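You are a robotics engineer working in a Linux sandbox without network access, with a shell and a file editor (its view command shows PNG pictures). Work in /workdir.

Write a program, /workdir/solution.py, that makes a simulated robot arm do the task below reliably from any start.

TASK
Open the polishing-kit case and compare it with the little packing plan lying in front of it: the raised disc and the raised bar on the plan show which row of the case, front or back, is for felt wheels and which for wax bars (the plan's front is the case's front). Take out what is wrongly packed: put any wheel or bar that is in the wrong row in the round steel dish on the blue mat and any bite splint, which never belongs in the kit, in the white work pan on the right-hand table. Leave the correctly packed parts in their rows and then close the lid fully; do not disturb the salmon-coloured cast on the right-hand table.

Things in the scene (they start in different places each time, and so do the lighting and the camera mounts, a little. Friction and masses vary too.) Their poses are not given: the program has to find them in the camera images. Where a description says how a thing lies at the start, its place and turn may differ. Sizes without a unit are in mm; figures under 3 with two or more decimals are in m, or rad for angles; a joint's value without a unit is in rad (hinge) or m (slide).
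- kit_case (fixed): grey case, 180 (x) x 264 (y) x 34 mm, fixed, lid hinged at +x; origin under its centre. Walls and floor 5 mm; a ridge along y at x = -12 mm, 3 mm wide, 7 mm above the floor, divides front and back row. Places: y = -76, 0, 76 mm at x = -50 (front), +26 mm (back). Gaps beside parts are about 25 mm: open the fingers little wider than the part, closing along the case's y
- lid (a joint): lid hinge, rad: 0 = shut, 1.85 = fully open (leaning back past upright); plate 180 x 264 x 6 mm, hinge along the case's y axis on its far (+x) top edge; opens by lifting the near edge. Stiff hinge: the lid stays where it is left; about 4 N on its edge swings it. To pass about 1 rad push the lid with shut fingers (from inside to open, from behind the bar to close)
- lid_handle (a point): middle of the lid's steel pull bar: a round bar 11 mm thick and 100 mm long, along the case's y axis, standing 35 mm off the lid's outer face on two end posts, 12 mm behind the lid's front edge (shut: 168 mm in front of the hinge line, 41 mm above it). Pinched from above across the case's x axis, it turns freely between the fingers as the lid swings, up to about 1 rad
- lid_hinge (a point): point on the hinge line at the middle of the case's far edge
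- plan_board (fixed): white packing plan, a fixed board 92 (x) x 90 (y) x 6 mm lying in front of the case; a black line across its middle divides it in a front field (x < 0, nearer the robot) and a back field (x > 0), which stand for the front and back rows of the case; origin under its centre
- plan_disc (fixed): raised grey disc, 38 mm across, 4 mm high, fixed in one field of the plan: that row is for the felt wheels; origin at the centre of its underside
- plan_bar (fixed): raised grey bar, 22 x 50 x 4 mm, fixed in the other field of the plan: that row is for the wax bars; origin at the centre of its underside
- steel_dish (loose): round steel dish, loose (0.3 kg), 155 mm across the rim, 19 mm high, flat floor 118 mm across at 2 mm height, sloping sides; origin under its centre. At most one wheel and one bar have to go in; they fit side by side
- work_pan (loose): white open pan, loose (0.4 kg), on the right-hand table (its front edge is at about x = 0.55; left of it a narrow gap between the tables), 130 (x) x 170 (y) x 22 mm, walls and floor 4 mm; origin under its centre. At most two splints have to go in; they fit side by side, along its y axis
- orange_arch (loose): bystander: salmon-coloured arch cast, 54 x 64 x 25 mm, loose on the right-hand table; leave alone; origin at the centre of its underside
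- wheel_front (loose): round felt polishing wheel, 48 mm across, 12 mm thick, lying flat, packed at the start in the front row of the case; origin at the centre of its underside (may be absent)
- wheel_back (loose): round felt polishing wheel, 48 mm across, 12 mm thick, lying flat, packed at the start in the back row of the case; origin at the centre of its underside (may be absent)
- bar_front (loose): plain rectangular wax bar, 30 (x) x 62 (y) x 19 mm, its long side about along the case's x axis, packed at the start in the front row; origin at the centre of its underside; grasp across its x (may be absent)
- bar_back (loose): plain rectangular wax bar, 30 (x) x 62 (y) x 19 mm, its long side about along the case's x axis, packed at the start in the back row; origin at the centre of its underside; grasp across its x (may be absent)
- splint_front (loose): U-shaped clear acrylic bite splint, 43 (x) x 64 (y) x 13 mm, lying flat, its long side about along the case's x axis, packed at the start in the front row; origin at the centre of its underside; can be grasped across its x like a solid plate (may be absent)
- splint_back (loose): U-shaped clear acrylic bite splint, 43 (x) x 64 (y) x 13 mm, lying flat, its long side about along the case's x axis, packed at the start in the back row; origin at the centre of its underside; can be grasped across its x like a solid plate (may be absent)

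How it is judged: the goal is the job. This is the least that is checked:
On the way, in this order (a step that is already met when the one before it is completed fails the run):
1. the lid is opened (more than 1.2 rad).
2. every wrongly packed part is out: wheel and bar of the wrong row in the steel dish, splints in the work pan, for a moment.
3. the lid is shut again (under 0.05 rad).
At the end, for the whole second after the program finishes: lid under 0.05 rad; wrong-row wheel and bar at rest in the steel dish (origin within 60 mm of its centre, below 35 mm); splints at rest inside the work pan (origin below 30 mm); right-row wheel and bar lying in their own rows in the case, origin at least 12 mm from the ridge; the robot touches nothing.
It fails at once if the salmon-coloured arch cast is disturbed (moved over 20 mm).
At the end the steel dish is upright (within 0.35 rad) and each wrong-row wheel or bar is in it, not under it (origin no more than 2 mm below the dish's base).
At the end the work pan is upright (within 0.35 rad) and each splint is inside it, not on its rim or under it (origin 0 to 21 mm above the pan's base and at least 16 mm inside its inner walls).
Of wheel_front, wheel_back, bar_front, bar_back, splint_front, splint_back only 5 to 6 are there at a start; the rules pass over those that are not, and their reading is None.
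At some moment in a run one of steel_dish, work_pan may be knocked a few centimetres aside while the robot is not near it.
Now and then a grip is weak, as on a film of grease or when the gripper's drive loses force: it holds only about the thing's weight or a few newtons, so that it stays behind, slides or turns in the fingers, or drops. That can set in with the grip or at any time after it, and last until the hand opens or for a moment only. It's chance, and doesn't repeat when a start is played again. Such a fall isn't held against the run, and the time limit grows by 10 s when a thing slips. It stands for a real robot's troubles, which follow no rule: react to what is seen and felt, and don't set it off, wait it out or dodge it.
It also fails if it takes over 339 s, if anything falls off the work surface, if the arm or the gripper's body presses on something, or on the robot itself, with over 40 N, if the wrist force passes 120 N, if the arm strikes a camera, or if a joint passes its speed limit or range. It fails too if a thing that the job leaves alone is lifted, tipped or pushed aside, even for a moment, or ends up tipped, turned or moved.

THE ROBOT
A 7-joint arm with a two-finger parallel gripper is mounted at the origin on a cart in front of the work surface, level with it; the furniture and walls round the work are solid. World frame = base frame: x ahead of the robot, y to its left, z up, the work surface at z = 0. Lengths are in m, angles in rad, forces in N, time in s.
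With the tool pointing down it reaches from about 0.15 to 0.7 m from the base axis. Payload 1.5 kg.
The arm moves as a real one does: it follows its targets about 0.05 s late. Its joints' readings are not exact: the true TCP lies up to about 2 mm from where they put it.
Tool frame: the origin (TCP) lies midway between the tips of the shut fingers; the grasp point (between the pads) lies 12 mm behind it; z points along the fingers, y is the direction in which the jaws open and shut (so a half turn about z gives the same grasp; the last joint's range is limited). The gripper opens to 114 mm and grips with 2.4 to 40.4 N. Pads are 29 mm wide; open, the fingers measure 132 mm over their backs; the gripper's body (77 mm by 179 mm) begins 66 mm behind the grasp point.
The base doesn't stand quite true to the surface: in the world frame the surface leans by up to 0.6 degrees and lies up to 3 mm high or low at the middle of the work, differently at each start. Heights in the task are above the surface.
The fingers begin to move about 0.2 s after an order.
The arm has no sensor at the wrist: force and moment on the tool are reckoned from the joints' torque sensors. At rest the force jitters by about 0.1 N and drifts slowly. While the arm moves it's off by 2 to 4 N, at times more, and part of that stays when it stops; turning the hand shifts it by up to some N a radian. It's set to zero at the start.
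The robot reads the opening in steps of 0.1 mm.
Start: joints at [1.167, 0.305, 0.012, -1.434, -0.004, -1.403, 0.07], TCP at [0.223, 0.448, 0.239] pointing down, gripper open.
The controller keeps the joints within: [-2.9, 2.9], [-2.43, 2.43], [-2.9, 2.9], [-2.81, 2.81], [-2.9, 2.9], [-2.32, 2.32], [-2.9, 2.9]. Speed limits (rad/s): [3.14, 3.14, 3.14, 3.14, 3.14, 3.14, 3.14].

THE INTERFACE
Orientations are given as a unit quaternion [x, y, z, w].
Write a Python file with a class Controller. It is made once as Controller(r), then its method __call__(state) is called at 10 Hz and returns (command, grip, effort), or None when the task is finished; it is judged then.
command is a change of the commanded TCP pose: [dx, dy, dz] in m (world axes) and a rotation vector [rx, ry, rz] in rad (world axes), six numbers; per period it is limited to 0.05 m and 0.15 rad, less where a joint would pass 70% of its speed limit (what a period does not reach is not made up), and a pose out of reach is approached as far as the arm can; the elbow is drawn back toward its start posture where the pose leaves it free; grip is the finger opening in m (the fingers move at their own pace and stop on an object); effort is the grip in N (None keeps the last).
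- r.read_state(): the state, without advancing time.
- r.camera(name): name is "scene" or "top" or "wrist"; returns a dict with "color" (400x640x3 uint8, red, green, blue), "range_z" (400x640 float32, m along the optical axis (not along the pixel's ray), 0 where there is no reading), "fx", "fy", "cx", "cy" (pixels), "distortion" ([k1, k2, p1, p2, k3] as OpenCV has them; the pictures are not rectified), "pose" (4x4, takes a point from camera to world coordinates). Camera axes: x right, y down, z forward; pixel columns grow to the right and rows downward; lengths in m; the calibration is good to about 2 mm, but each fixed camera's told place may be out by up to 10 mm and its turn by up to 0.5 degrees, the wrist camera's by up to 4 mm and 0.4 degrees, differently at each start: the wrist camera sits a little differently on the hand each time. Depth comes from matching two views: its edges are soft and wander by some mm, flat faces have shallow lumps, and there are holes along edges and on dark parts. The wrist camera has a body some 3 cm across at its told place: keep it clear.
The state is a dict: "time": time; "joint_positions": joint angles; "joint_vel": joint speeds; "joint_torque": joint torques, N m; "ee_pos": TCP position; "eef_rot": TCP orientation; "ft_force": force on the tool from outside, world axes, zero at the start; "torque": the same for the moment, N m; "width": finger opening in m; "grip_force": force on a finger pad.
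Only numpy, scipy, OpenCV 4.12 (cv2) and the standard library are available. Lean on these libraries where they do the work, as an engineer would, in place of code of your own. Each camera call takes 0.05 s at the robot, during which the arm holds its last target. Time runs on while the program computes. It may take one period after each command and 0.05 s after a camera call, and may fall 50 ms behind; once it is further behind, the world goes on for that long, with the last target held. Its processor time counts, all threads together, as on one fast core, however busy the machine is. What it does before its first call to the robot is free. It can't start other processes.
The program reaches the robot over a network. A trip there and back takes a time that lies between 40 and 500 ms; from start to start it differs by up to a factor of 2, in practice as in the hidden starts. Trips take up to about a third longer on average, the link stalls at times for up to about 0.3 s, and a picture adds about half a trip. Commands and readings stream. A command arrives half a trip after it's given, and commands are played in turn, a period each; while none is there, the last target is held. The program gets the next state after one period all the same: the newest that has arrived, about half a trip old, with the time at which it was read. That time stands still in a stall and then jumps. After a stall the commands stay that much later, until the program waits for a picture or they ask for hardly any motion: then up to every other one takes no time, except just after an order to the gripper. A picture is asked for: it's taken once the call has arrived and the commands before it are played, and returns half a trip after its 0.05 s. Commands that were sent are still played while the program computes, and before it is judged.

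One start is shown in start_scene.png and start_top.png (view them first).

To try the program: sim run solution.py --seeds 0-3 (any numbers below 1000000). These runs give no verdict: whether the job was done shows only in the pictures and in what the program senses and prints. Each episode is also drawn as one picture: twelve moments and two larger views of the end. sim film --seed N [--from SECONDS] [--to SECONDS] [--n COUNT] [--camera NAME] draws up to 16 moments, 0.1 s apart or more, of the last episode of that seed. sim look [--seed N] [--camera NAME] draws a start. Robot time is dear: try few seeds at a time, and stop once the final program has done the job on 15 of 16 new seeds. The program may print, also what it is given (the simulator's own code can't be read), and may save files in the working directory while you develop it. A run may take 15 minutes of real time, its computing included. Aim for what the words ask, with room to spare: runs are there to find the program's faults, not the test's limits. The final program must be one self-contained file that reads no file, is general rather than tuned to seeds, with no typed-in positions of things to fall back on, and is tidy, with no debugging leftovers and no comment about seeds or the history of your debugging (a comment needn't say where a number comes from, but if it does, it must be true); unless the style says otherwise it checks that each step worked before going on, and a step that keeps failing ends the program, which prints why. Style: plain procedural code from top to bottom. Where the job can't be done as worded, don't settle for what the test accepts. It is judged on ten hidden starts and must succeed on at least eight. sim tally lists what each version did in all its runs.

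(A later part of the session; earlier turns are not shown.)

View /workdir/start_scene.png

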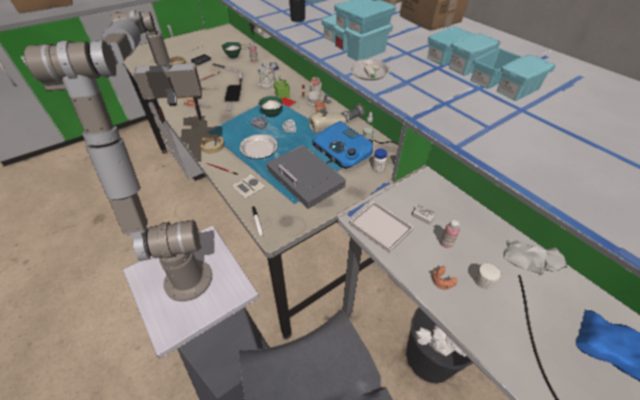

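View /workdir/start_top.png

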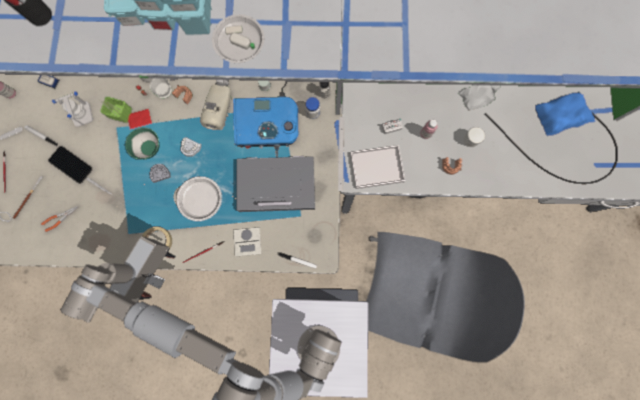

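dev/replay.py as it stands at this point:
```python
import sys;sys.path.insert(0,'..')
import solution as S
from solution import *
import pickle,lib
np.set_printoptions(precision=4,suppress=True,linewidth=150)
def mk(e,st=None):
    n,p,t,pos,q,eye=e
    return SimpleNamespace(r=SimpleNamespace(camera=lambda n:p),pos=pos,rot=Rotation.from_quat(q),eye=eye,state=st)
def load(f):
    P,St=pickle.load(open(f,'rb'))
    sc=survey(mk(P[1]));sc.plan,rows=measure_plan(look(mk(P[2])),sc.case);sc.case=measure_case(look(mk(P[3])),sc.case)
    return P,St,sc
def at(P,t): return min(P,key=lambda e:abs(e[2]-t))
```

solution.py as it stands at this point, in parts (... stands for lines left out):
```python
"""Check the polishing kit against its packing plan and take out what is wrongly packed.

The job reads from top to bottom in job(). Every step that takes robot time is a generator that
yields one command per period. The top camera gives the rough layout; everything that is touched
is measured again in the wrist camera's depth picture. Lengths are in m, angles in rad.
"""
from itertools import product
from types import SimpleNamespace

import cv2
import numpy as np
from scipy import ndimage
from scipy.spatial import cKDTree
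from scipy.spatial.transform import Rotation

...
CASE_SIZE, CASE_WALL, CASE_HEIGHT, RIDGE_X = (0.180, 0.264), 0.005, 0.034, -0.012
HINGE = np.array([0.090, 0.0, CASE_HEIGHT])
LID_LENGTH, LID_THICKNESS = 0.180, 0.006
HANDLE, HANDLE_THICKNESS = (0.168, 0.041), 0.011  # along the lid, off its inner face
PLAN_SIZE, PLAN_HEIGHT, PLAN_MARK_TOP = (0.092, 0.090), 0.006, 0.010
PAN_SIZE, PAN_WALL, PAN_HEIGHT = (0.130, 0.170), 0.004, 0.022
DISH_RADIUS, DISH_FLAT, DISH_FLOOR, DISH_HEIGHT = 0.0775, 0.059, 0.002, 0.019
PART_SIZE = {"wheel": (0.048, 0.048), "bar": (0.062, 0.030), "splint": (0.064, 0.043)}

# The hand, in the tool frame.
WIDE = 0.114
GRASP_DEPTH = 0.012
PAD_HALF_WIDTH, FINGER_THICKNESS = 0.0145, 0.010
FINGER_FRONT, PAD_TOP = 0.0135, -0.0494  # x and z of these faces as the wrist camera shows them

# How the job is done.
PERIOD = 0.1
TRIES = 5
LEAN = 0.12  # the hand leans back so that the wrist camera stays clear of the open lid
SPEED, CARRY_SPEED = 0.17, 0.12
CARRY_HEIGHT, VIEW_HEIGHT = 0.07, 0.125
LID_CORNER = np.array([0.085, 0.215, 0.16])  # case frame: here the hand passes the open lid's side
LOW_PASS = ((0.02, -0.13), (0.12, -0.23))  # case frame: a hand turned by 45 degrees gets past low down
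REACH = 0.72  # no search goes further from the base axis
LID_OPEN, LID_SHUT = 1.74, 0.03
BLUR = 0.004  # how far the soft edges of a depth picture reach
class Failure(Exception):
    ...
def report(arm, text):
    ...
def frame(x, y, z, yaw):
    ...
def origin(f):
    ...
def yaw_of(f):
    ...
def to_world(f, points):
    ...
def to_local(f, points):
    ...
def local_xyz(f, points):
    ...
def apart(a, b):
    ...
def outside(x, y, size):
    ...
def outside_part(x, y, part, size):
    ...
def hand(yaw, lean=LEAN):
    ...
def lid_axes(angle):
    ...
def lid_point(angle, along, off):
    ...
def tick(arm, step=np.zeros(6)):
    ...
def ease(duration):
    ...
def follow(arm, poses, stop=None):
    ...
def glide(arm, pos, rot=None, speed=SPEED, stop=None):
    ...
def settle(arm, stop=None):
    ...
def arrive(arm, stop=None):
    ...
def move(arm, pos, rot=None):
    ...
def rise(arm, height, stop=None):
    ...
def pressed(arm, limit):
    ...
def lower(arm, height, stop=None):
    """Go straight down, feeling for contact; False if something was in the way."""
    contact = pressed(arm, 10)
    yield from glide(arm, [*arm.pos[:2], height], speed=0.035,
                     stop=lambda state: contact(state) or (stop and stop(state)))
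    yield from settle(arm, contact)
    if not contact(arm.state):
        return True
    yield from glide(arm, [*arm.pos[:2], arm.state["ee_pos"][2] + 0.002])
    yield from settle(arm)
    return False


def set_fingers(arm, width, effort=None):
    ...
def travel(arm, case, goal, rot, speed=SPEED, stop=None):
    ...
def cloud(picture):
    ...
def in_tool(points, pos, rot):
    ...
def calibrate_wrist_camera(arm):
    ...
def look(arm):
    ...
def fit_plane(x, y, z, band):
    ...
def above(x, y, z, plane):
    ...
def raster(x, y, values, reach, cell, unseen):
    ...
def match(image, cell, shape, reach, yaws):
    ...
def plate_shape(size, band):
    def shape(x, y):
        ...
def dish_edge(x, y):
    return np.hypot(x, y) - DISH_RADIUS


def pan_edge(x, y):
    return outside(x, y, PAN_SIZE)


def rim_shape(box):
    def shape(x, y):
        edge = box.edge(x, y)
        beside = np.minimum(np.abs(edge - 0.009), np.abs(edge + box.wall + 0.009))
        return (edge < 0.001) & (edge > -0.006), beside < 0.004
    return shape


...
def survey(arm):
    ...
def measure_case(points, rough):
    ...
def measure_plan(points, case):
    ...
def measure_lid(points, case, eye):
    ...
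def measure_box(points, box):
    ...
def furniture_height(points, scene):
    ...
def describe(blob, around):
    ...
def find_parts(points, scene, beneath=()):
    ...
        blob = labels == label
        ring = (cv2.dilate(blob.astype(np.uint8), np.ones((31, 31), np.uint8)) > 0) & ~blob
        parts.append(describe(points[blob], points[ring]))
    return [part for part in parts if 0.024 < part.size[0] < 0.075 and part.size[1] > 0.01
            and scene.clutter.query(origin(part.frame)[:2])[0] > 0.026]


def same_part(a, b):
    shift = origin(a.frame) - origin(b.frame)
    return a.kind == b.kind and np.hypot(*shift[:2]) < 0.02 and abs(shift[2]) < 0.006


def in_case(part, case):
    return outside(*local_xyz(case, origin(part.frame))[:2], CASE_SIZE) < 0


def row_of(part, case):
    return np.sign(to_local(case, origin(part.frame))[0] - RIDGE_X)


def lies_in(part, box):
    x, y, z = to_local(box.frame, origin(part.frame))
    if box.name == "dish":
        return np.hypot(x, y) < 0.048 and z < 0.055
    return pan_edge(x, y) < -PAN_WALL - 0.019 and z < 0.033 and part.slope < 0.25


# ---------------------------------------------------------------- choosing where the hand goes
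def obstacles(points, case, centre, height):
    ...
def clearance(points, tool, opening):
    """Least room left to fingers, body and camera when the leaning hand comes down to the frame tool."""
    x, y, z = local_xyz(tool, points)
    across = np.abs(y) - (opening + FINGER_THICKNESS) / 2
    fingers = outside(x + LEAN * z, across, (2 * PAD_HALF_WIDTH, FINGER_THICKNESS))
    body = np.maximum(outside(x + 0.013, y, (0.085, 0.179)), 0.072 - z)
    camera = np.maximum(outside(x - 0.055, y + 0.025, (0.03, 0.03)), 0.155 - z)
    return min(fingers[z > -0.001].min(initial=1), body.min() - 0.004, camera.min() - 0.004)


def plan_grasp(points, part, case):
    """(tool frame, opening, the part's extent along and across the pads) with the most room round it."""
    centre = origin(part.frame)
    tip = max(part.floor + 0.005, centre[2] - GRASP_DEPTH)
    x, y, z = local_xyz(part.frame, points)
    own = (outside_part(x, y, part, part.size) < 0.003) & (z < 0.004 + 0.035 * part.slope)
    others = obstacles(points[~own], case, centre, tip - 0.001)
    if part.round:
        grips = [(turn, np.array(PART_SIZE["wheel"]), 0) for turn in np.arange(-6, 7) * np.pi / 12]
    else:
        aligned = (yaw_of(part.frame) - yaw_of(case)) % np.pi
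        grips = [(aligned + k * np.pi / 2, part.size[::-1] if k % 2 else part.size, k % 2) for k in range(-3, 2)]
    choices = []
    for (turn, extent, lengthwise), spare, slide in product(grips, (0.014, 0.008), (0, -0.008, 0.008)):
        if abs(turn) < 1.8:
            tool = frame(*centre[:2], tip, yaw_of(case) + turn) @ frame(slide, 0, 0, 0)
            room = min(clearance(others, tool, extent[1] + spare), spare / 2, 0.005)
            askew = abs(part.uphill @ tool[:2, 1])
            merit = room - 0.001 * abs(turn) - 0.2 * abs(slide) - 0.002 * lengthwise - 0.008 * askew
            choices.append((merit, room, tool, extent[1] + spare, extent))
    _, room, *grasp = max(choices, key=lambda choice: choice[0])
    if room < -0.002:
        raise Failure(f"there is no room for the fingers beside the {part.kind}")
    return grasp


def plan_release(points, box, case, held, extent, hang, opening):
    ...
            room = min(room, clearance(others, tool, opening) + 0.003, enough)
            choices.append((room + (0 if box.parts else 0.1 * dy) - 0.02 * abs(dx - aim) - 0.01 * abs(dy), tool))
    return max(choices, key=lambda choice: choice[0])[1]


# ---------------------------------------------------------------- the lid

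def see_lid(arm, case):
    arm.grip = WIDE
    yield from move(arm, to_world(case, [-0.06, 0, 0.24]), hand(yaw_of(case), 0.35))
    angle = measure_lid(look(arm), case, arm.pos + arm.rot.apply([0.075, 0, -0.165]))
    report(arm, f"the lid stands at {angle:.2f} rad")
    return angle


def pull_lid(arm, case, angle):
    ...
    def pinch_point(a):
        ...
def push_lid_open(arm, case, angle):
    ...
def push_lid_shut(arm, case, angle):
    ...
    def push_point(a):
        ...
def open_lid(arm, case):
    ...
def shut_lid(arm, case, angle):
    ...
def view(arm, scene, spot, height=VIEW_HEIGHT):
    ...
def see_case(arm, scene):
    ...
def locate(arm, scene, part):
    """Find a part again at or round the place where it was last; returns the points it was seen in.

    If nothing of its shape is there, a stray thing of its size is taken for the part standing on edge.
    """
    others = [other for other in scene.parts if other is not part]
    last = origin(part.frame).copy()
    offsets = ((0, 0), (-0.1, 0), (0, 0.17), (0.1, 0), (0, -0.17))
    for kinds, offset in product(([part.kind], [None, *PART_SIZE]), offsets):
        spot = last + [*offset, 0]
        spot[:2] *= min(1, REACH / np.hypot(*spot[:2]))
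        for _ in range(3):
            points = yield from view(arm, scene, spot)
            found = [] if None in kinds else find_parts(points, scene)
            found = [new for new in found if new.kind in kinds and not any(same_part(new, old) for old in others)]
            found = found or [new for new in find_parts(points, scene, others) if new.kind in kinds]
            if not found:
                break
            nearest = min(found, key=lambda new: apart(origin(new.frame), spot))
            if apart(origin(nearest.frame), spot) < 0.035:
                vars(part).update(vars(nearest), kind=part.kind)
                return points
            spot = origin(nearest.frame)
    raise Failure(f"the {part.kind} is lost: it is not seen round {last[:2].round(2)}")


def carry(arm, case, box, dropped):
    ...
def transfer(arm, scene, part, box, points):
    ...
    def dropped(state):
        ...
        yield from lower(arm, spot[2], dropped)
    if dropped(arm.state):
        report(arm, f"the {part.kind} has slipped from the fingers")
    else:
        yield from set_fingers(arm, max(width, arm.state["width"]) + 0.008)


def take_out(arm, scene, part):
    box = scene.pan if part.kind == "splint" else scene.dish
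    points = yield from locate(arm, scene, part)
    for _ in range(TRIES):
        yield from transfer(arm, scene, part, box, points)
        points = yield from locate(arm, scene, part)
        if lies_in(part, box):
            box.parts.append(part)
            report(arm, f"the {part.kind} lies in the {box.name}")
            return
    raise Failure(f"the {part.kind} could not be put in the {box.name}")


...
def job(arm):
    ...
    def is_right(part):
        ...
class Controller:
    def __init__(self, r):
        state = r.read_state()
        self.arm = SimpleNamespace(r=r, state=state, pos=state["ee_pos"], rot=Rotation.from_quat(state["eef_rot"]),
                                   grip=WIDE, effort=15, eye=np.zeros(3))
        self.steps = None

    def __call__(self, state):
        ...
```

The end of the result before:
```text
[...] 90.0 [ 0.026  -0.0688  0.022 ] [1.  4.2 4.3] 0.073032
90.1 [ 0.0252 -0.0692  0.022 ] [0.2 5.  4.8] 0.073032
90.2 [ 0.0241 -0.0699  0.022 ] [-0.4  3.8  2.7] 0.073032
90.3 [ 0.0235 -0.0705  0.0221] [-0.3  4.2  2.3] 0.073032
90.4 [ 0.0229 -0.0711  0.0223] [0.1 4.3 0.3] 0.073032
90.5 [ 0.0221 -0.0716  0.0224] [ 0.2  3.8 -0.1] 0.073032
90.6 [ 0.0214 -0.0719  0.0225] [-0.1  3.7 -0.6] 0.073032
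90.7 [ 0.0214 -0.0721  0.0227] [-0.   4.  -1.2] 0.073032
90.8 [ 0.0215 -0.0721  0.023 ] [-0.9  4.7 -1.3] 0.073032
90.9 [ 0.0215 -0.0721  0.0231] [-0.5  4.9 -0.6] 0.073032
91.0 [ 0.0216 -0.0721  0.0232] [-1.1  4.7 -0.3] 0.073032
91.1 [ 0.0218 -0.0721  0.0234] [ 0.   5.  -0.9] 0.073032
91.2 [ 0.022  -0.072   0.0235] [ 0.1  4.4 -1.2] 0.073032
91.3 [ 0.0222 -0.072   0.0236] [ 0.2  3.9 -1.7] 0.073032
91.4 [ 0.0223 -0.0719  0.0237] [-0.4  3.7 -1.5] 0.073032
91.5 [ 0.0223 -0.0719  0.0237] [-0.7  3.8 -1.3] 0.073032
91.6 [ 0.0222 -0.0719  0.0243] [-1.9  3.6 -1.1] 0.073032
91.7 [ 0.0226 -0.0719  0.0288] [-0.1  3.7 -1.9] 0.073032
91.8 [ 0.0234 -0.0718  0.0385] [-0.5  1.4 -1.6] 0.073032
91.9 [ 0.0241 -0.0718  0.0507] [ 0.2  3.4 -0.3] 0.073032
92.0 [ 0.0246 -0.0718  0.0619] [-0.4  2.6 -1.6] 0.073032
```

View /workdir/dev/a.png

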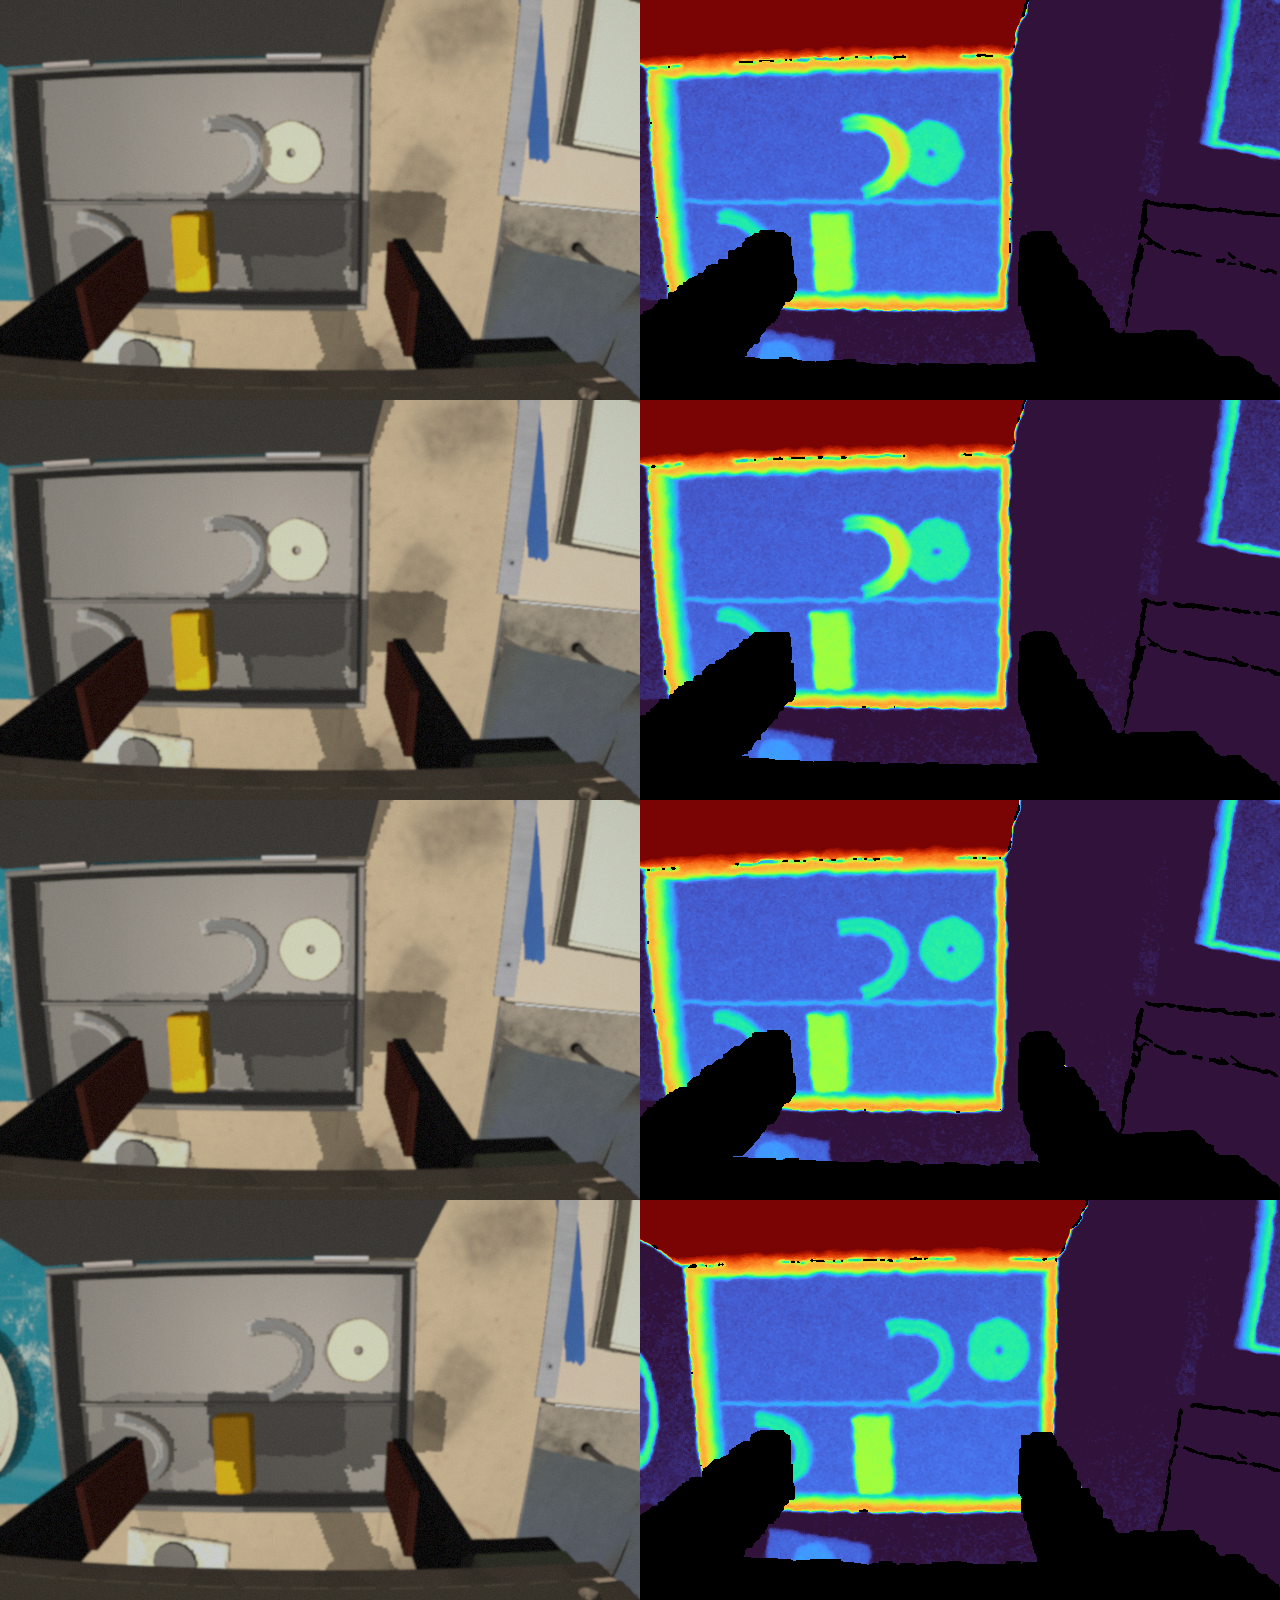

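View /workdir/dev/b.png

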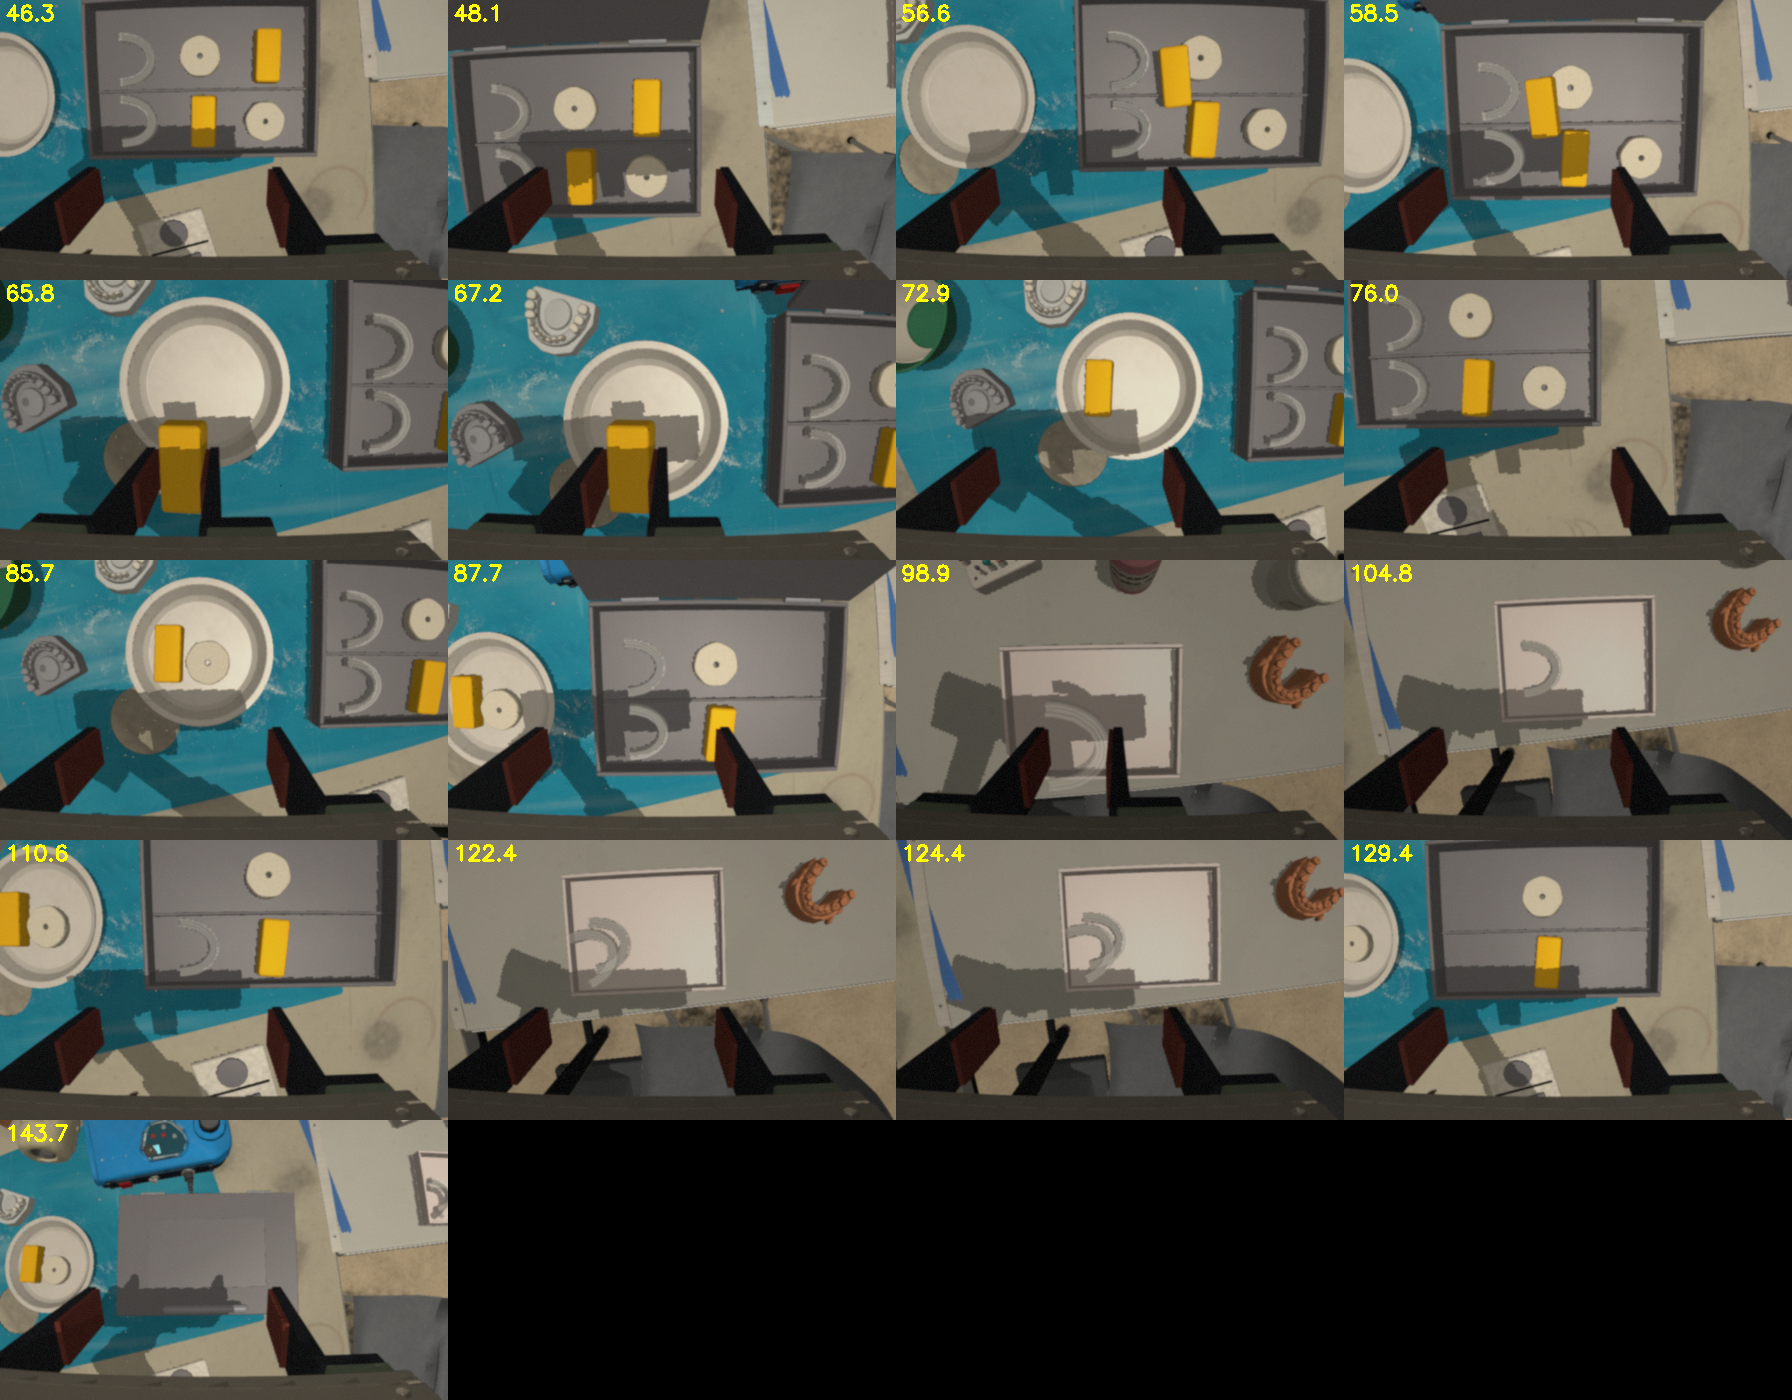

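```bash
cd /workdir; python3 - <<'E'
s=open('solution.py').read()
def rep(a,b):
    global s
    assert s.count(a)==1,a
    s=s.replace(a,b)
def between(a,b,new):
    global s
    i=s.index(a);j=s.index(b,i);s=s[:i]+new+s[j:]
between("def same_part","def in_case",'''def find_strays(points, scene, known):
    """The things in view other than the known parts, whose places are brought up to date first."""
    for new, old in product(find_parts(points, scene), known):
        shift = origin(new.frame) - origin(old.frame)
        alike = new.kind == old.kind and np.abs(new.size - old.size).max() < 0.005
        if alike and np.hypot(*shift[:2]) < 0.025 and abs(shift[2]) < 0.006:
            old.frame = new.frame
    return find_parts(points, scene, known)


''')
between("            found = [] if None in kinds","            if not found:","""            found = [new for new in find_strays(points, scene, others) if new.kind in kinds]
""")
rep("    return pan_edge(x, y) < -PAN_WALL - 0.019 and z < 0.033 and part.slope < 0.25\n",
'''    corners = to_world(part.frame, [[*(part.size / 2 * signs), 0] for signs in product((-1, 1), repeat=2)])
    off_the_rim = z < PAN_HEIGHT or pan_edge(*local_xyz(box.frame, corners)[:2]).max() < -PAN_WALL
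    return pan_edge(x, y) < -PAN_WALL - 0.019 and z < 0.031 and part.slope < 0.3 and off_the_rim
''')
rep("""product(grips, (0.014, 0.008), (0, -0.008, 0.008)):
        if abs(turn) < 1.8:
""","""product(grips, (0.014, 0.008, 0.003), np.arange(-2, 3) * 0.007):
        if abs(turn) < 1.8:
""")
rep("- 0.2 * abs(slide)","- 0.15 * abs(slide)")
rep("if room < -0.002:","if room < -0.003:")
open('solution.py','w').write(s)
E
cd dev; python3 - <<'E'
from replay import *
import time
def near(ps,k,xy,sc): return min((p for p in ps if p.kind==k),key=lambda p:apart(to_local(sc.case,origin(p.frame)),xy))
def show(f,t0,k,xy,ts):
    P,St,sc=load(f);ps=find_parts(look(mk(at(P,t0))),sc);ps=[p for p in ps if in_case(p,sc.case)];me=near(ps,k,xy,sc);oth=[p for p in ps if p is not me]
    for t in ts:
        pts=look(mk(at(P,t)));print(t)
        for p in find_strays(pts,sc,oth):
            print('  ',p.kind,to_local(sc.case,origin(p.frame)),p.size,yaw_of(p.frame)-yaw_of(sc.case),p.uphill)
            if p.kind==k:
                t1=time.time()
                try:t,o,x=plan_grasp(pts,p,sc.case);print('       grasp',to_local(sc.case,origin(t)),yaw_of(t)-yaw_of(sc.case),o,time.time()-t1)
                except Failure as f:print(f)
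show('r_221069927.pkl',46,'splint',(.026,.076),(76.7,85.1,86.6,93.1,98.6,99.9))
show('r_221203968.pkl',46.3,'bar',(.026,-.076),(48.1,56.6,58.5))
P,St,sc=load('r_221203968.pkl');pts=look(mk(at(P,104.8)));measure_box(pts,sc.pan);k=[p for p in find_parts(pts,sc) if p.kind=='splint']
for t in(122.4,124.4):
    pts=look(mk(at(P,t)));measure_box(pts,sc.pan)
    for p in find_strays(pts,sc,k):
        print(p.kind,to_local(sc.pan.frame,origin(p.frame)),p.size,p.uphill,lies_in(p,sc.pan))
        try:t,o,x=plan_grasp(pts,p,sc.case);print('       grasp',to_local(sc.pan.frame,origin(t)),yaw_of(t)-yaw_of(sc.case),o)
        except Failure as f:print(f)
E
```

```text
76.7
   splint [0.0248 0.078  0.0155] [0.0634 0.0434] -0.034445891082287544 [-0.0082 -0.0097]
       grasp [0.0248 0.078  0.009 ] -0.03444589108228735 0.057369742168108195 0.09652113914489746
85.1
   splint [ 0.024  -0.0385  0.0224] [0.0625 0.0404] 0.06384850859641958 [ 0.1076 -0.3398]
there is no room for the fingers beside the splint
86.6
   splint [ 0.0243 -0.0392  0.023 ] [0.0636 0.0396] 0.1213010382652275 [ 0.1117 -0.3527]
there is no room for the fingers beside the splint
93.1
   splint [ 0.0226 -0.0395  0.0218] [0.0642 0.0403] 0.10165628612041402 [ 0.0952 -0.3223]
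there is no room for the fingers beside the splint
98.6
   splint [ 0.0245 -0.0413  0.0155] [0.0632 0.0417] 0.16980434775352407 [-0.0062 -0.0016]
there is no room for the fingers beside the splint
99.9
   splint [ 0.0243 -0.0411  0.0156] [0.0642 0.0404] 0.181350363492965 [-0.0072 -0.0054]
       grasp [ 0.0243 -0.0411  0.0091] 0.181350363492965 0.04339452422495514 0.08153963088989258
48.1
   bar [ 0.0256 -0.0769  0.022 ] [0.0607 0.0305] 3.1364227485656735 [-0.0116  0.0004]
       grasp [ 0.0256 -0.0769  0.01  ] -0.0051699050241196115 0.044497907077148215 0.057173728942871094
56.6
   bar [0.0043 0.0312 0.0321] [0.0617 0.0311] 0.12080046930815973 [ 0.0405 -0.1377]
       grasp [0.0043 0.0312 0.0201] 0.12080046930815973 0.045059068907942965 0.057350873947143555
58.5
   bar [0.0044 0.0309 0.0324] [0.0609 0.0309] 0.12480014597997018 [ 0.043 -0.132]
       grasp [0.0044 0.0309 0.0204] 0.12480014597997018 0.04492444157420259 0.07872843742370605
splint [-0.0194  0.0502  0.0293] [0.0632 0.0424] [ 0.0077 -0.0229] False
there is no room for the fingers beside the splint
splint [-0.0195  0.0494  0.0292] [0.0634 0.0438] [ 0.007  -0.0262] False
       grasp [-0.0326  0.0444  0.0172] 0.4011342477798457 0.05179744256590892
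```

```bash
cd /workdir; python3 - <<'E'
s=open('solution.py').read()
def rep(a,b):
    global s
    assert s.count(a)==1,a
    s=s.replace(a,b)
def between(a,b,new):
    global s
    i=s.index(a);j=s.index(b,i);s=s[:i]+new+s[j:]
between("    corners = to_world(part.frame","\n\n# ------",'''    off_the_rim = z + 0.025 * part.slope < PAN_HEIGHT + 0.0095
    return pan_edge(x, y) < -PAN_WALL - 0.019 and off_the_rim
''')
rep('''    yield from glide(arm, [*arm.pos[:2], height], speed=0.035,
                     stop=lambda state: contact(state) or (stop and stop(state)))
    yield from settle(arm, contact)
    if not contact(arm.state):
''','''    down = yield from glide(arm, [*arm.pos[:2], height], speed=0.035,
                            stop=lambda state: contact(state) or (stop and stop(state)))
    yield from settle(arm, contact)
    if down and not contact(arm.state):
''')
rep("False if something was in the way.","False if it was cut short.")
rep('''The job reads from top to bottom in job(). Every step that takes robot time is a generator that
yields one command per period. The top camera gives the rough layout; everything that is touched
is measured again in the wrist camera's depth picture. Lengths are in m, angles in rad.
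''','''The job reads from top to bottom in job(). Every step that takes robot time is a generator that
yields one command per period. The top camera gives the rough layout; everything that is touched
is measured again in the wrist camera's depth picture. Lengths are in m, angles in rad.

A frame is a level 4x4 pose. A box is the dish or the pan. A part's frame lies in the middle of its
upper side, x along its long side. arm.pos and arm.rot hold the pose that was last commanded.
''')
rep("def rim_shape(box):\n","def rim_shape(box):\n    \"\"\"High on the box's rim, low just outside it and on its floor.\"\"\"\n")
rep('''def lies_in(part, box):
''','''def lies_in(part, box):
    """Whether the part is well inside the box and low down in it."""
''')
rep('''def take_out(arm, scene, part):
''','''def take_out(arm, scene, part):
    """Move a part until it is seen lying in its box."""
''')
rep('''def see_lid(arm, case):
''','''def see_lid(arm, case):
    """Step back above the lid and measure its angle."""
''')
rep("arm.rot.apply([0.075, 0, -0.165])","arm.rot.apply(CAMERA)")
rep("FINGER_FRONT, PAD_TOP =","CAMERA = (0.075, 0.025, -0.165)\nFINGER_FRONT, PAD_TOP =")
rep('''    camera = np.maximum(outside(x - 0.055, y + 0.025, (0.03, 0.03)), 0.155 - z)
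''','''    eye = hand(0).apply(CAMERA)
    camera = np.maximum(outside(x - eye[0], y - eye[1], (0.03, 0.03)), eye[2] - 0.018 - z)
''')
s=s.replace("arm.eye","arm.camera_error").replace("eye=np.zeros(3)","camera_error=np.zeros(3)")
open('solution.py','w').write(s)
E
sed -i 's/a\.eye/a.camera_error/' dev/rec_tail.py; sed -i 's/eye=eye/camera_error=eye/' dev/replay.py; awk 'length>120{print FILENAME": "FNR}' solution.py; wc -l solution.py; sed -n '575,800p' solution.py; time sim run solution.py --seeds 100-107
```

```text
887 solution.py
    tip = max(part.floor + 0.005, centre[2] - GRASP_DEPTH)
    x, y, z = local_xyz(part.frame, points)
    own = (outside_part(x, y, part, part.size) < 0.003) & (z < 0.004 + 0.035 * part.slope)
    others = obstacles(points[~own], case, centre, tip - 0.001)
    if part.round:
        grips = [(turn, np.array(PART_SIZE["wheel"]), 0) for turn in np.arange(-6, 7) * np.pi / 12]
    else:
        aligned = (yaw_of(part.frame) - yaw_of(case)) % np.pi
        grips = [(aligned + k * np.pi / 2, part.size[::-1] if k % 2 else part.size, k % 2) for k in range(-3, 2)]
    choices = []
    for (turn, extent, lengthwise), spare, slide in product(grips, (0.014, 0.008, 0.003), np.arange(-2, 3) * 0.007):
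        if abs(turn) < 1.8:
            tool = frame(*centre[:2], tip, yaw_of(case) + turn) @ frame(slide, 0, 0, 0)
            room = min(clearance(others, tool, extent[1] + spare), spare / 2, 0.005)
            askew = abs(part.uphill @ tool[:2, 1])
            merit = room - 0.001 * abs(turn) - 0.15 * abs(slide) - 0.002 * lengthwise - 0.008 * askew
            choices.append((merit, room, tool, extent[1] + spare, extent))
    _, room, *grasp = max(choices, key=lambda choice: choice[0])
    if room < -0.003:
        raise Failure(f"there is no room for the fingers beside the {part.kind}")
    return grasp


def plan_release(points, box, case, held, extent, hang, opening):
    """Tool frame for setting a part down in the dish or pan, off the middle to leave room for another."""
    floor = origin(box.frame)[2] + box.floor
    x, y = np.mgrid[-0.09:0.09:0.003, -0.09:0.09:0.003].reshape(2, -1)
    grid = to_world(box.frame, np.c_[x, y, np.full(len(x), box.floor + 0.015)])
    up_the_side = box.edge(x, y) + box.wall - (0.005 if box.name == "dish" else 0)
    taken = (up_the_side > 0) & (up_the_side < 0.005)
    for part in box.parts:
        taken |= outside_part(*local_xyz(part.frame, grid)[:2], part, part.size) < 0
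    tip = floor + hang + 0.004
    others = np.vstack([grid[taken], obstacles(points, case, origin(box.frame), tip)])
    enough, aim = (0.005, 0) if box.name == "dish" else (0.012, -0.008)
    choices = []
    for dx, dy in product(np.arange(-0.024, 0.025, 0.008), np.arange(-0.036, 0.037, 0.003)):
        if box.edge(dx, dy) < -0.04:
            tool = box.frame @ frame(dx, dy, tip - origin(box.frame)[2], 0)
            room = outside_part(*local_xyz(tool, grid[taken])[:2], held, extent).min()
            room = min(room, clearance(others, tool, opening) + 0.003, enough)
            choices.append((room + (0 if box.parts else 0.1 * dy) - 0.02 * abs(dx - aim) - 0.01 * abs(dy), tool))
    return max(choices, key=lambda choice: choice[0])[1]


# ---------------------------------------------------------------- the lid

def see_lid(arm, case):
    """Step back above the lid and measure its angle."""
    arm.grip = WIDE
    yield from move(arm, to_world(case, [-0.06, 0, 0.24]), hand(yaw_of(case), 0.35))
    angle = measure_lid(look(arm), case, arm.pos + arm.rot.apply(CAMERA))
    report(arm, f"the lid stands at {angle:.2f} rad")
    return angle


def pull_lid(arm, case, angle):
    """Pinch the handle from above and swing the lid up as far as that grip allows."""
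    def pinch_point(a):
        return to_world(case, lid_point(a, *HANDLE) - [0, 0, GRASP_DEPTH])

    arm.grip = 0.03
    yield from move(arm, pinch_point(angle) + [0, 0, 0.04], hand(yaw_of(case) + np.pi / 2, 0))
    if (yield from lower(arm, pinch_point(angle)[2])):
        width = yield from set_fingers(arm, 0, 25)
        if abs(width - HANDLE_THICKNESS) < 0.004:
            strained = pressed(arm, 30)
            arc = [(pinch_point(angle + s * (1 - angle)), arm.rot) for s in ease(3.5 * (1 - angle))]
            yield from follow(arm, arc, lambda state: state["width"] < HANDLE_THICKNESS / 2 or strained(state))
            yield from settle(arm)
        if arm.state["width"] < HANDLE_THICKNESS / 2:
            report(arm, "the handle is not in the fingers")
        yield from set_fingers(arm, 0.024)
    yield from rise(arm, origin(case)[2] + 0.245)


def push_lid_open(arm, case, angle):
    """Push the half-open lid from inside with shut fingers until it leans back."""
    height = 0.175
    edge = lid_point(angle, LID_LENGTH, 0)
    start = np.array([edge[0] - 0.04, 0, min(edge[2] - 0.03, height)])
    end = np.array([HINGE[0] + (height - HINGE[2]) * np.tan(1.83 - np.pi / 2) - PAD_HALF_WIDTH, 0, height])
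    arm.grip = 0
    yield from glide(arm, to_world(case, [start[0], 0, 0.24]), hand(yaw_of(case)))
    yield from set_fingers(arm, 0)
    yield from move(arm, to_world(case, start))
    blocked = pressed(arm, 25)
    yield from glide(arm, to_world(case, [max(start[0], 0.03), 0, height]), speed=0.07, stop=blocked)
    yield from glide(arm, to_world(case, end), speed=0.06, stop=blocked)
    yield from settle(arm, blocked)
    yield from glide(arm, arm.pos - 0.04 * case[:3, 0])


def push_lid_shut(arm, case, angle):
    """Push the lid's outer face, beside the handle, with shut fingers all the way down."""
    lean = 0.35
    side = np.array([0, -0.09 * np.sign(origin(case) @ case[:3, 1]), 0])

    def push_point(a):
        return to_world(case, lid_point(a, 0.152, LID_THICKNESS + PAD_HALF_WIDTH * np.sin(a + lean)) + side)

    first, last = angle + np.interp(angle, [1.2, 1.85], [0.15, 0.28]), -0.012
    arm.grip = 0
    yield from glide(arm, [*push_point(first)[:2], origin(case)[2] + 0.245], hand(yaw_of(case), lean))
    yield from set_fingers(arm, 0)
    yield from move(arm, push_point(first))
    blocked = pressed(arm, 25)
    for a, b, rate in ((first, 0.1, 0.45), (0.1, last, 0.08)):
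        yield from follow(arm, [(push_point(a + s * (b - a)), arm.rot) for s in ease((a - b) / rate)], blocked)
    yield from settle(arm, blocked)
    yield from rise(arm, arm.pos[2] + 0.06)


def open_lid(arm, case):
    angle = 0
    for _ in range(TRIES + 1):
        yield from (pull_lid if angle < 0.8 else push_lid_open)(arm, case, angle)
        angle = yield from see_lid(arm, case)
        if angle > LID_OPEN:
            return angle
    raise Failure("the lid does not open")


def shut_lid(arm, case, angle):
    yield from rise(arm, origin(case)[2] + 0.245)
    for _ in range(TRIES):
        yield from push_lid_shut(arm, case, angle)
        angle = yield from see_lid(arm, case)
        if angle < LID_SHUT:
            return
    raise Failure("the lid does not shut")


# ---------------------------------------------------------------- the parts

def view(arm, scene, spot, height=VIEW_HEIGHT):
    """Look down on a spot with the fingers out of the way."""
    x, y, _ = to_local(scene.case, spot) - [0.05, 0, 0]
    if x > 0.04 and abs(y) < LID_CORNER[1]:
        x = 0.04
    elif x > 0.04 and abs(y) < LID_CORNER[1] + 0.03:
        height = LID_CORNER[2]
    yield from rise(arm, origin(scene.case)[2] + CARRY_HEIGHT)
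    arm.grip = WIDE
    yield from travel(arm, scene.case, to_world(scene.case, [x, y, height]), hand(yaw_of(scene.case)))
    yield from set_fingers(arm, WIDE)
    points = look(arm)
    for box in (scene.dish, scene.pan):
        if apart(origin(box.frame), spot) < 0.13:
            measure_box(points, box)
    return points


def see_case(arm, scene):
    """The parts that lie in the open case."""
    for shift in (0, 0.015, -0.015):
        points = yield from view(arm, scene, to_world(scene.case, [-0.033, shift, 0]), 0.155)
        parts = [part for part in find_parts(points, scene) if in_case(part, scene.case)]
        if all(part.kind for part in parts):
            return parts
    raise Failure("something in the case looks like none of the parts")


def locate(arm, scene, part):
    """Find a part again at or round the place where it was last; returns the points it was seen in.

    If nothing of its shape is there, a stray thing of its size is taken for the part standing on edge.
    """
    others = [other for other in scene.parts if other is not part]
    last = origin(part.frame).copy()
    offsets = ((0, 0), (-0.1, 0), (0, 0.17), (0.1, 0), (0, -0.17))
    for kinds, offset in product(([part.kind], [None, *PART_SIZE]), offsets):
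        spot = last + [*offset, 0]
        spot[:2] *= min(1, REACH / np.hypot(*spot[:2]))
        for _ in range(3):
            points = yield from view(arm, scene, spot)
            found = [new for new in find_strays(points, scene, others) if new.kind in kinds]
            if not found:
                break
            nearest = min(found, key=lambda new: apart(origin(new.frame), spot))
            if apart(origin(nearest.frame), spot) < 0.035:
                vars(part).update(vars(nearest), kind=part.kind)
                return points
            spot = origin(nearest.frame)
    raise Failure(f"the {part.kind} is lost: it is not seen round {last[:2].round(2)}")


def carry(arm, case, box, dropped):
    """Take the held part over the dish or pan, low and slowly; the points seen there, None if it fell."""
    yield from rise(arm, origin(case)[2] + CARRY_HEIGHT, dropped)
    x, y, _ = to_local(case, arm.pos)
    if box.name == "pan" and x < 0.05 and y > LOW_PASS[0][1]:
        for point in LOW_PASS:
            goal = to_world(case, [*point, CARRY_HEIGHT])
            yield from glide(arm, goal, hand(yaw_of(case) + np.pi / 4), CARRY_SPEED, dropped)
    height = 0.09
    for _ in range(TRIES):
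        expected = origin(box.frame).copy()
        goal = to_world(box.frame, [-0.015, 0, height])
        yield from travel(arm, case, goal, hand(yaw_of(box.frame)), CARRY_SPEED, dropped)
        if dropped(arm.state):
            return None
        points = look(arm)
        if not measure_box(points, box):
            height += 0.04
        elif apart(origin(box.frame), expected) < 0.03:
            return points
        else:
            report(arm, f"the {box.name} has been moved")
    raise Failure(f"the {box.name} is not seen where it was")


def transfer(arm, scene, part, box, points):
    """One try at moving a part to the dish or pan; part.frame is left where the hand let go of it."""
    tool, opening, extent = plan_grasp(points, part, scene.case)
    arm.grip = opening
    yield from glide(arm, [*origin(tool)[:2], arm.pos[2] - 0.02], hand(yaw_of(tool)))
    yield from move(arm, [*origin(tool)[:2], origin(tool)[2] + 0.04])
    yield from set_fingers(arm, opening)
    if not (yield from lower(arm, origin(tool)[2])):
        report(arm, f"the fingers met something beside the {part.kind}")
        return
    width = yield from set_fingers(arm, 0, 15)
    if width < 0.006 or abs(width - extent[1]) > 0.01:
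        report(arm, f"the fingers closed to {width * 1000:.0f} mm, which is not the {part.kind}")
        yield from set_fingers(arm, opening)
seed 100: ran (105.32 s, 4.92 s of it while the program computed)
  peaks (forces smoothed over 0.04 s; joint_speed as a share of its limit): {'wrist_N': 14.13, 'joint_speed': 0.47}
  printed:
       6.1 s  the plan puts the wheels in the back row
      27.4 s  the lid stands at 0.99 rad
      34.7 s  the lid stands at 1.83 rad
      36.1 s  to stay: bar, wheel; to go: bar, wheel, splint
      49.4 s  the bar lies in the dish
      65.7 s  the wheel lies in the dish
      78.2 s  the pan has been moved
      84.9 s  the splint lies in the pan
     103.7 s  the lid stands at -0.01 rad
     103.7 s  done
seed 101: ran (119.92 s, 4.35 s of it while the program computed)
  peaks (forces smoothed over 0.04 s; joint_speed as a share of its limit): {'wrist_N': 10.67, 'joint_speed': 0.4}
  printed:
       4.2 s  the plan puts the wheels in the back row
      26.5 s  the lid stands at 1.02 rad
      35.9 s  the lid stands at 1.84 rad
      37.6 s  to stay: bar, wheel; to go: wheel, splint, splint
      47.6 s  the dish has been moved
      56.0 s  the wheel lies in the dish
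      76.8 s  the splint lies in the pan
      98.6 s  the splint lies in the pan
     118.2 s  the lid stands at -0.01 rad
     118.2 s  done
seed 102: ran (109.32 s, 4.97 s of it while the program computed)
  peaks (forces smoothed over 0.04 s; joint_speed as a share of its limit): {'wrist_N': 15.85, 'joint_speed': 0.47}
  printed:
       5.8 s  the plan puts the wheels in the back row
      26.8 s  the lid stands at 1.00 rad
      34.5 s  the lid stands at 1.82 rad
      36.4 s  to stay: bar, wheel; to go: bar, wheel, splint
      51.3 s  the bar lies in the dish
      68.7 s  the wheel lies in the dish
      81.7 s  the pan has been moved
      89.2 s  the splint lies in the pan
     107.5 s  the lid stands at -0.00 rad
     107.5 s  done
seed 103: ran (114.07 s, 4.01 s of it while the program computed)
  peaks (forces smoothed over 0.04 s; joint_speed as a share of its limit): {'wrist_N': 12.74, 'joint_speed': 0.4}
  printed:
       4.8 s  the plan puts the wheels in the front row
      25.0 s  the lid stands at 0.99 rad
      32.4 s  the lid stands at 1.82 rad
      34.0 s  to stay: bar, wheel; to go: bar, splint, splint
      49.5 s  the bar lies in the dish
      63.2 s  the pan has been moved
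      70.5 s  the splint lies in the pan
      93.7 s  the splint lies in the pan
     112.4 s  the lid stands at -0.01 rad
     112.4 s  done
seed 104: ran (133.28 s, 4.97 s of it while the program computed)
  peaks (forces smoothed over 0.04 s; joint_speed as a share of its limit): {'wrist_N': 13.69, 'joint_speed': 0.45}
  printed:
       4.9 s  the plan puts the wheels in the front row
      26.0 s  the lid stands at 1.00 rad
      33.6 s  the lid stands at 1.83 rad
      35.6 s  to stay: bar, wheel; to go: wheel, bar, splint, splint
      45.3 s  the dish has been moved
      53.4 s  the wheel lies in the dish
      70.3 s  the bar lies in the dish
      89.9 s  the splint lies in the pan
     112.1 s  the splint lies in the pan
     131.6 s  the lid stands at -0.01 rad
     131.6 s  done
seed 105: ran (130.89 s, 4.84 s of it while the program computed)
  peaks (forces smoothed over 0.04 s; joint_speed as a share of its limit): {'wrist_N': 11.52, 'joint_speed': 0.48}
  printed:
       4.8 s  the plan puts the wheels in the back row
      26.4 s  the lid stands at 1.00 rad
      33.7 s  the lid stands at 1.82 rad
      35.4 s  to stay: bar; to go: bar, wheel, splint, splint
      45.4 s  the dish has been moved
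      51.9 s  the bar lies in the dish
      69.3 s  the wheel lies in the dish
      87.8 s  the splint lies in the pan
     109.8 s  the splint lies in the pan
     129.2 s  the lid stands at -0.00 rad
     129.2 s  done
seed 106: ran (135.37 s, 4.54 s of it while the program computed)
  peaks (forces smoothed over 0.04 s; joint_speed as a share of its limit): {'wrist_N': 11.19, 'joint_speed': 0.42}
  printed:
       5.5 s  the plan puts the wheels in the back row
      27.4 s  the lid stands at 1.00 rad
      35.0 s  the lid stands at 1.83 rad
      36.5 s  to stay: bar, wheel; to go: bar, wheel, splint, splint
      46.9 s  the dish has been moved
      54.5 s  the bar lies in the dish
      72.9 s  the wheel lies in the dish
      92.9 s  the splint lies in the pan
     115.0 s  the splint lies in the pan
     133.6 s  the lid stands at -0.01 rad
     133.6 s  done
seed 107: ran (126.16 s, 4.91 s of it while the program computed)
  peaks (forces smoothed over 0.04 s; joint_speed as a share of its limit): {'wrist_N': 14.23, 'joint_speed': 0.45}
  printed:
       4.7 s  the plan puts the wheels in the front row
      25.5 s  the lid stands at 0.99 rad
      32.7 s  the lid stands at 1.82 rad
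      34.3 s  to stay: bar, wheel; to go: wheel, bar, splint, splint
      48.1 s  the wheel lies in the dish
      58.0 s  the dish has been moved
      65.9 s  the bar lies in the dish
      84.4 s  the splint lies in the pan
     106.8 s  the splint lies in the pan
     124.5 s  the lid stands at -0.00 rad
     124.5 s  done
seed 100 drawn, picture: /workdir/pics/film_27_100.png
seed 101 drawn, picture: /workdir/pics/film_27_101.png
seed 102 drawn, picture: /workdir/pics/film_27_102.png
seed 103 drawn, picture: /workdir/pics/film_27_103.png
seed 104 drawn, picture: /workdir/pics/film_27_104.png
seed 105 drawn, picture: /workdir/pics/film_27_105.png
seed 106 drawn, picture: /workdir/pics/film_27_106.png
seed 107 drawn, picture: /workdir/pics/film_27_107.png
8 run

real	14m25.888s
user	0m0.077s
sys	0m0.034s
```

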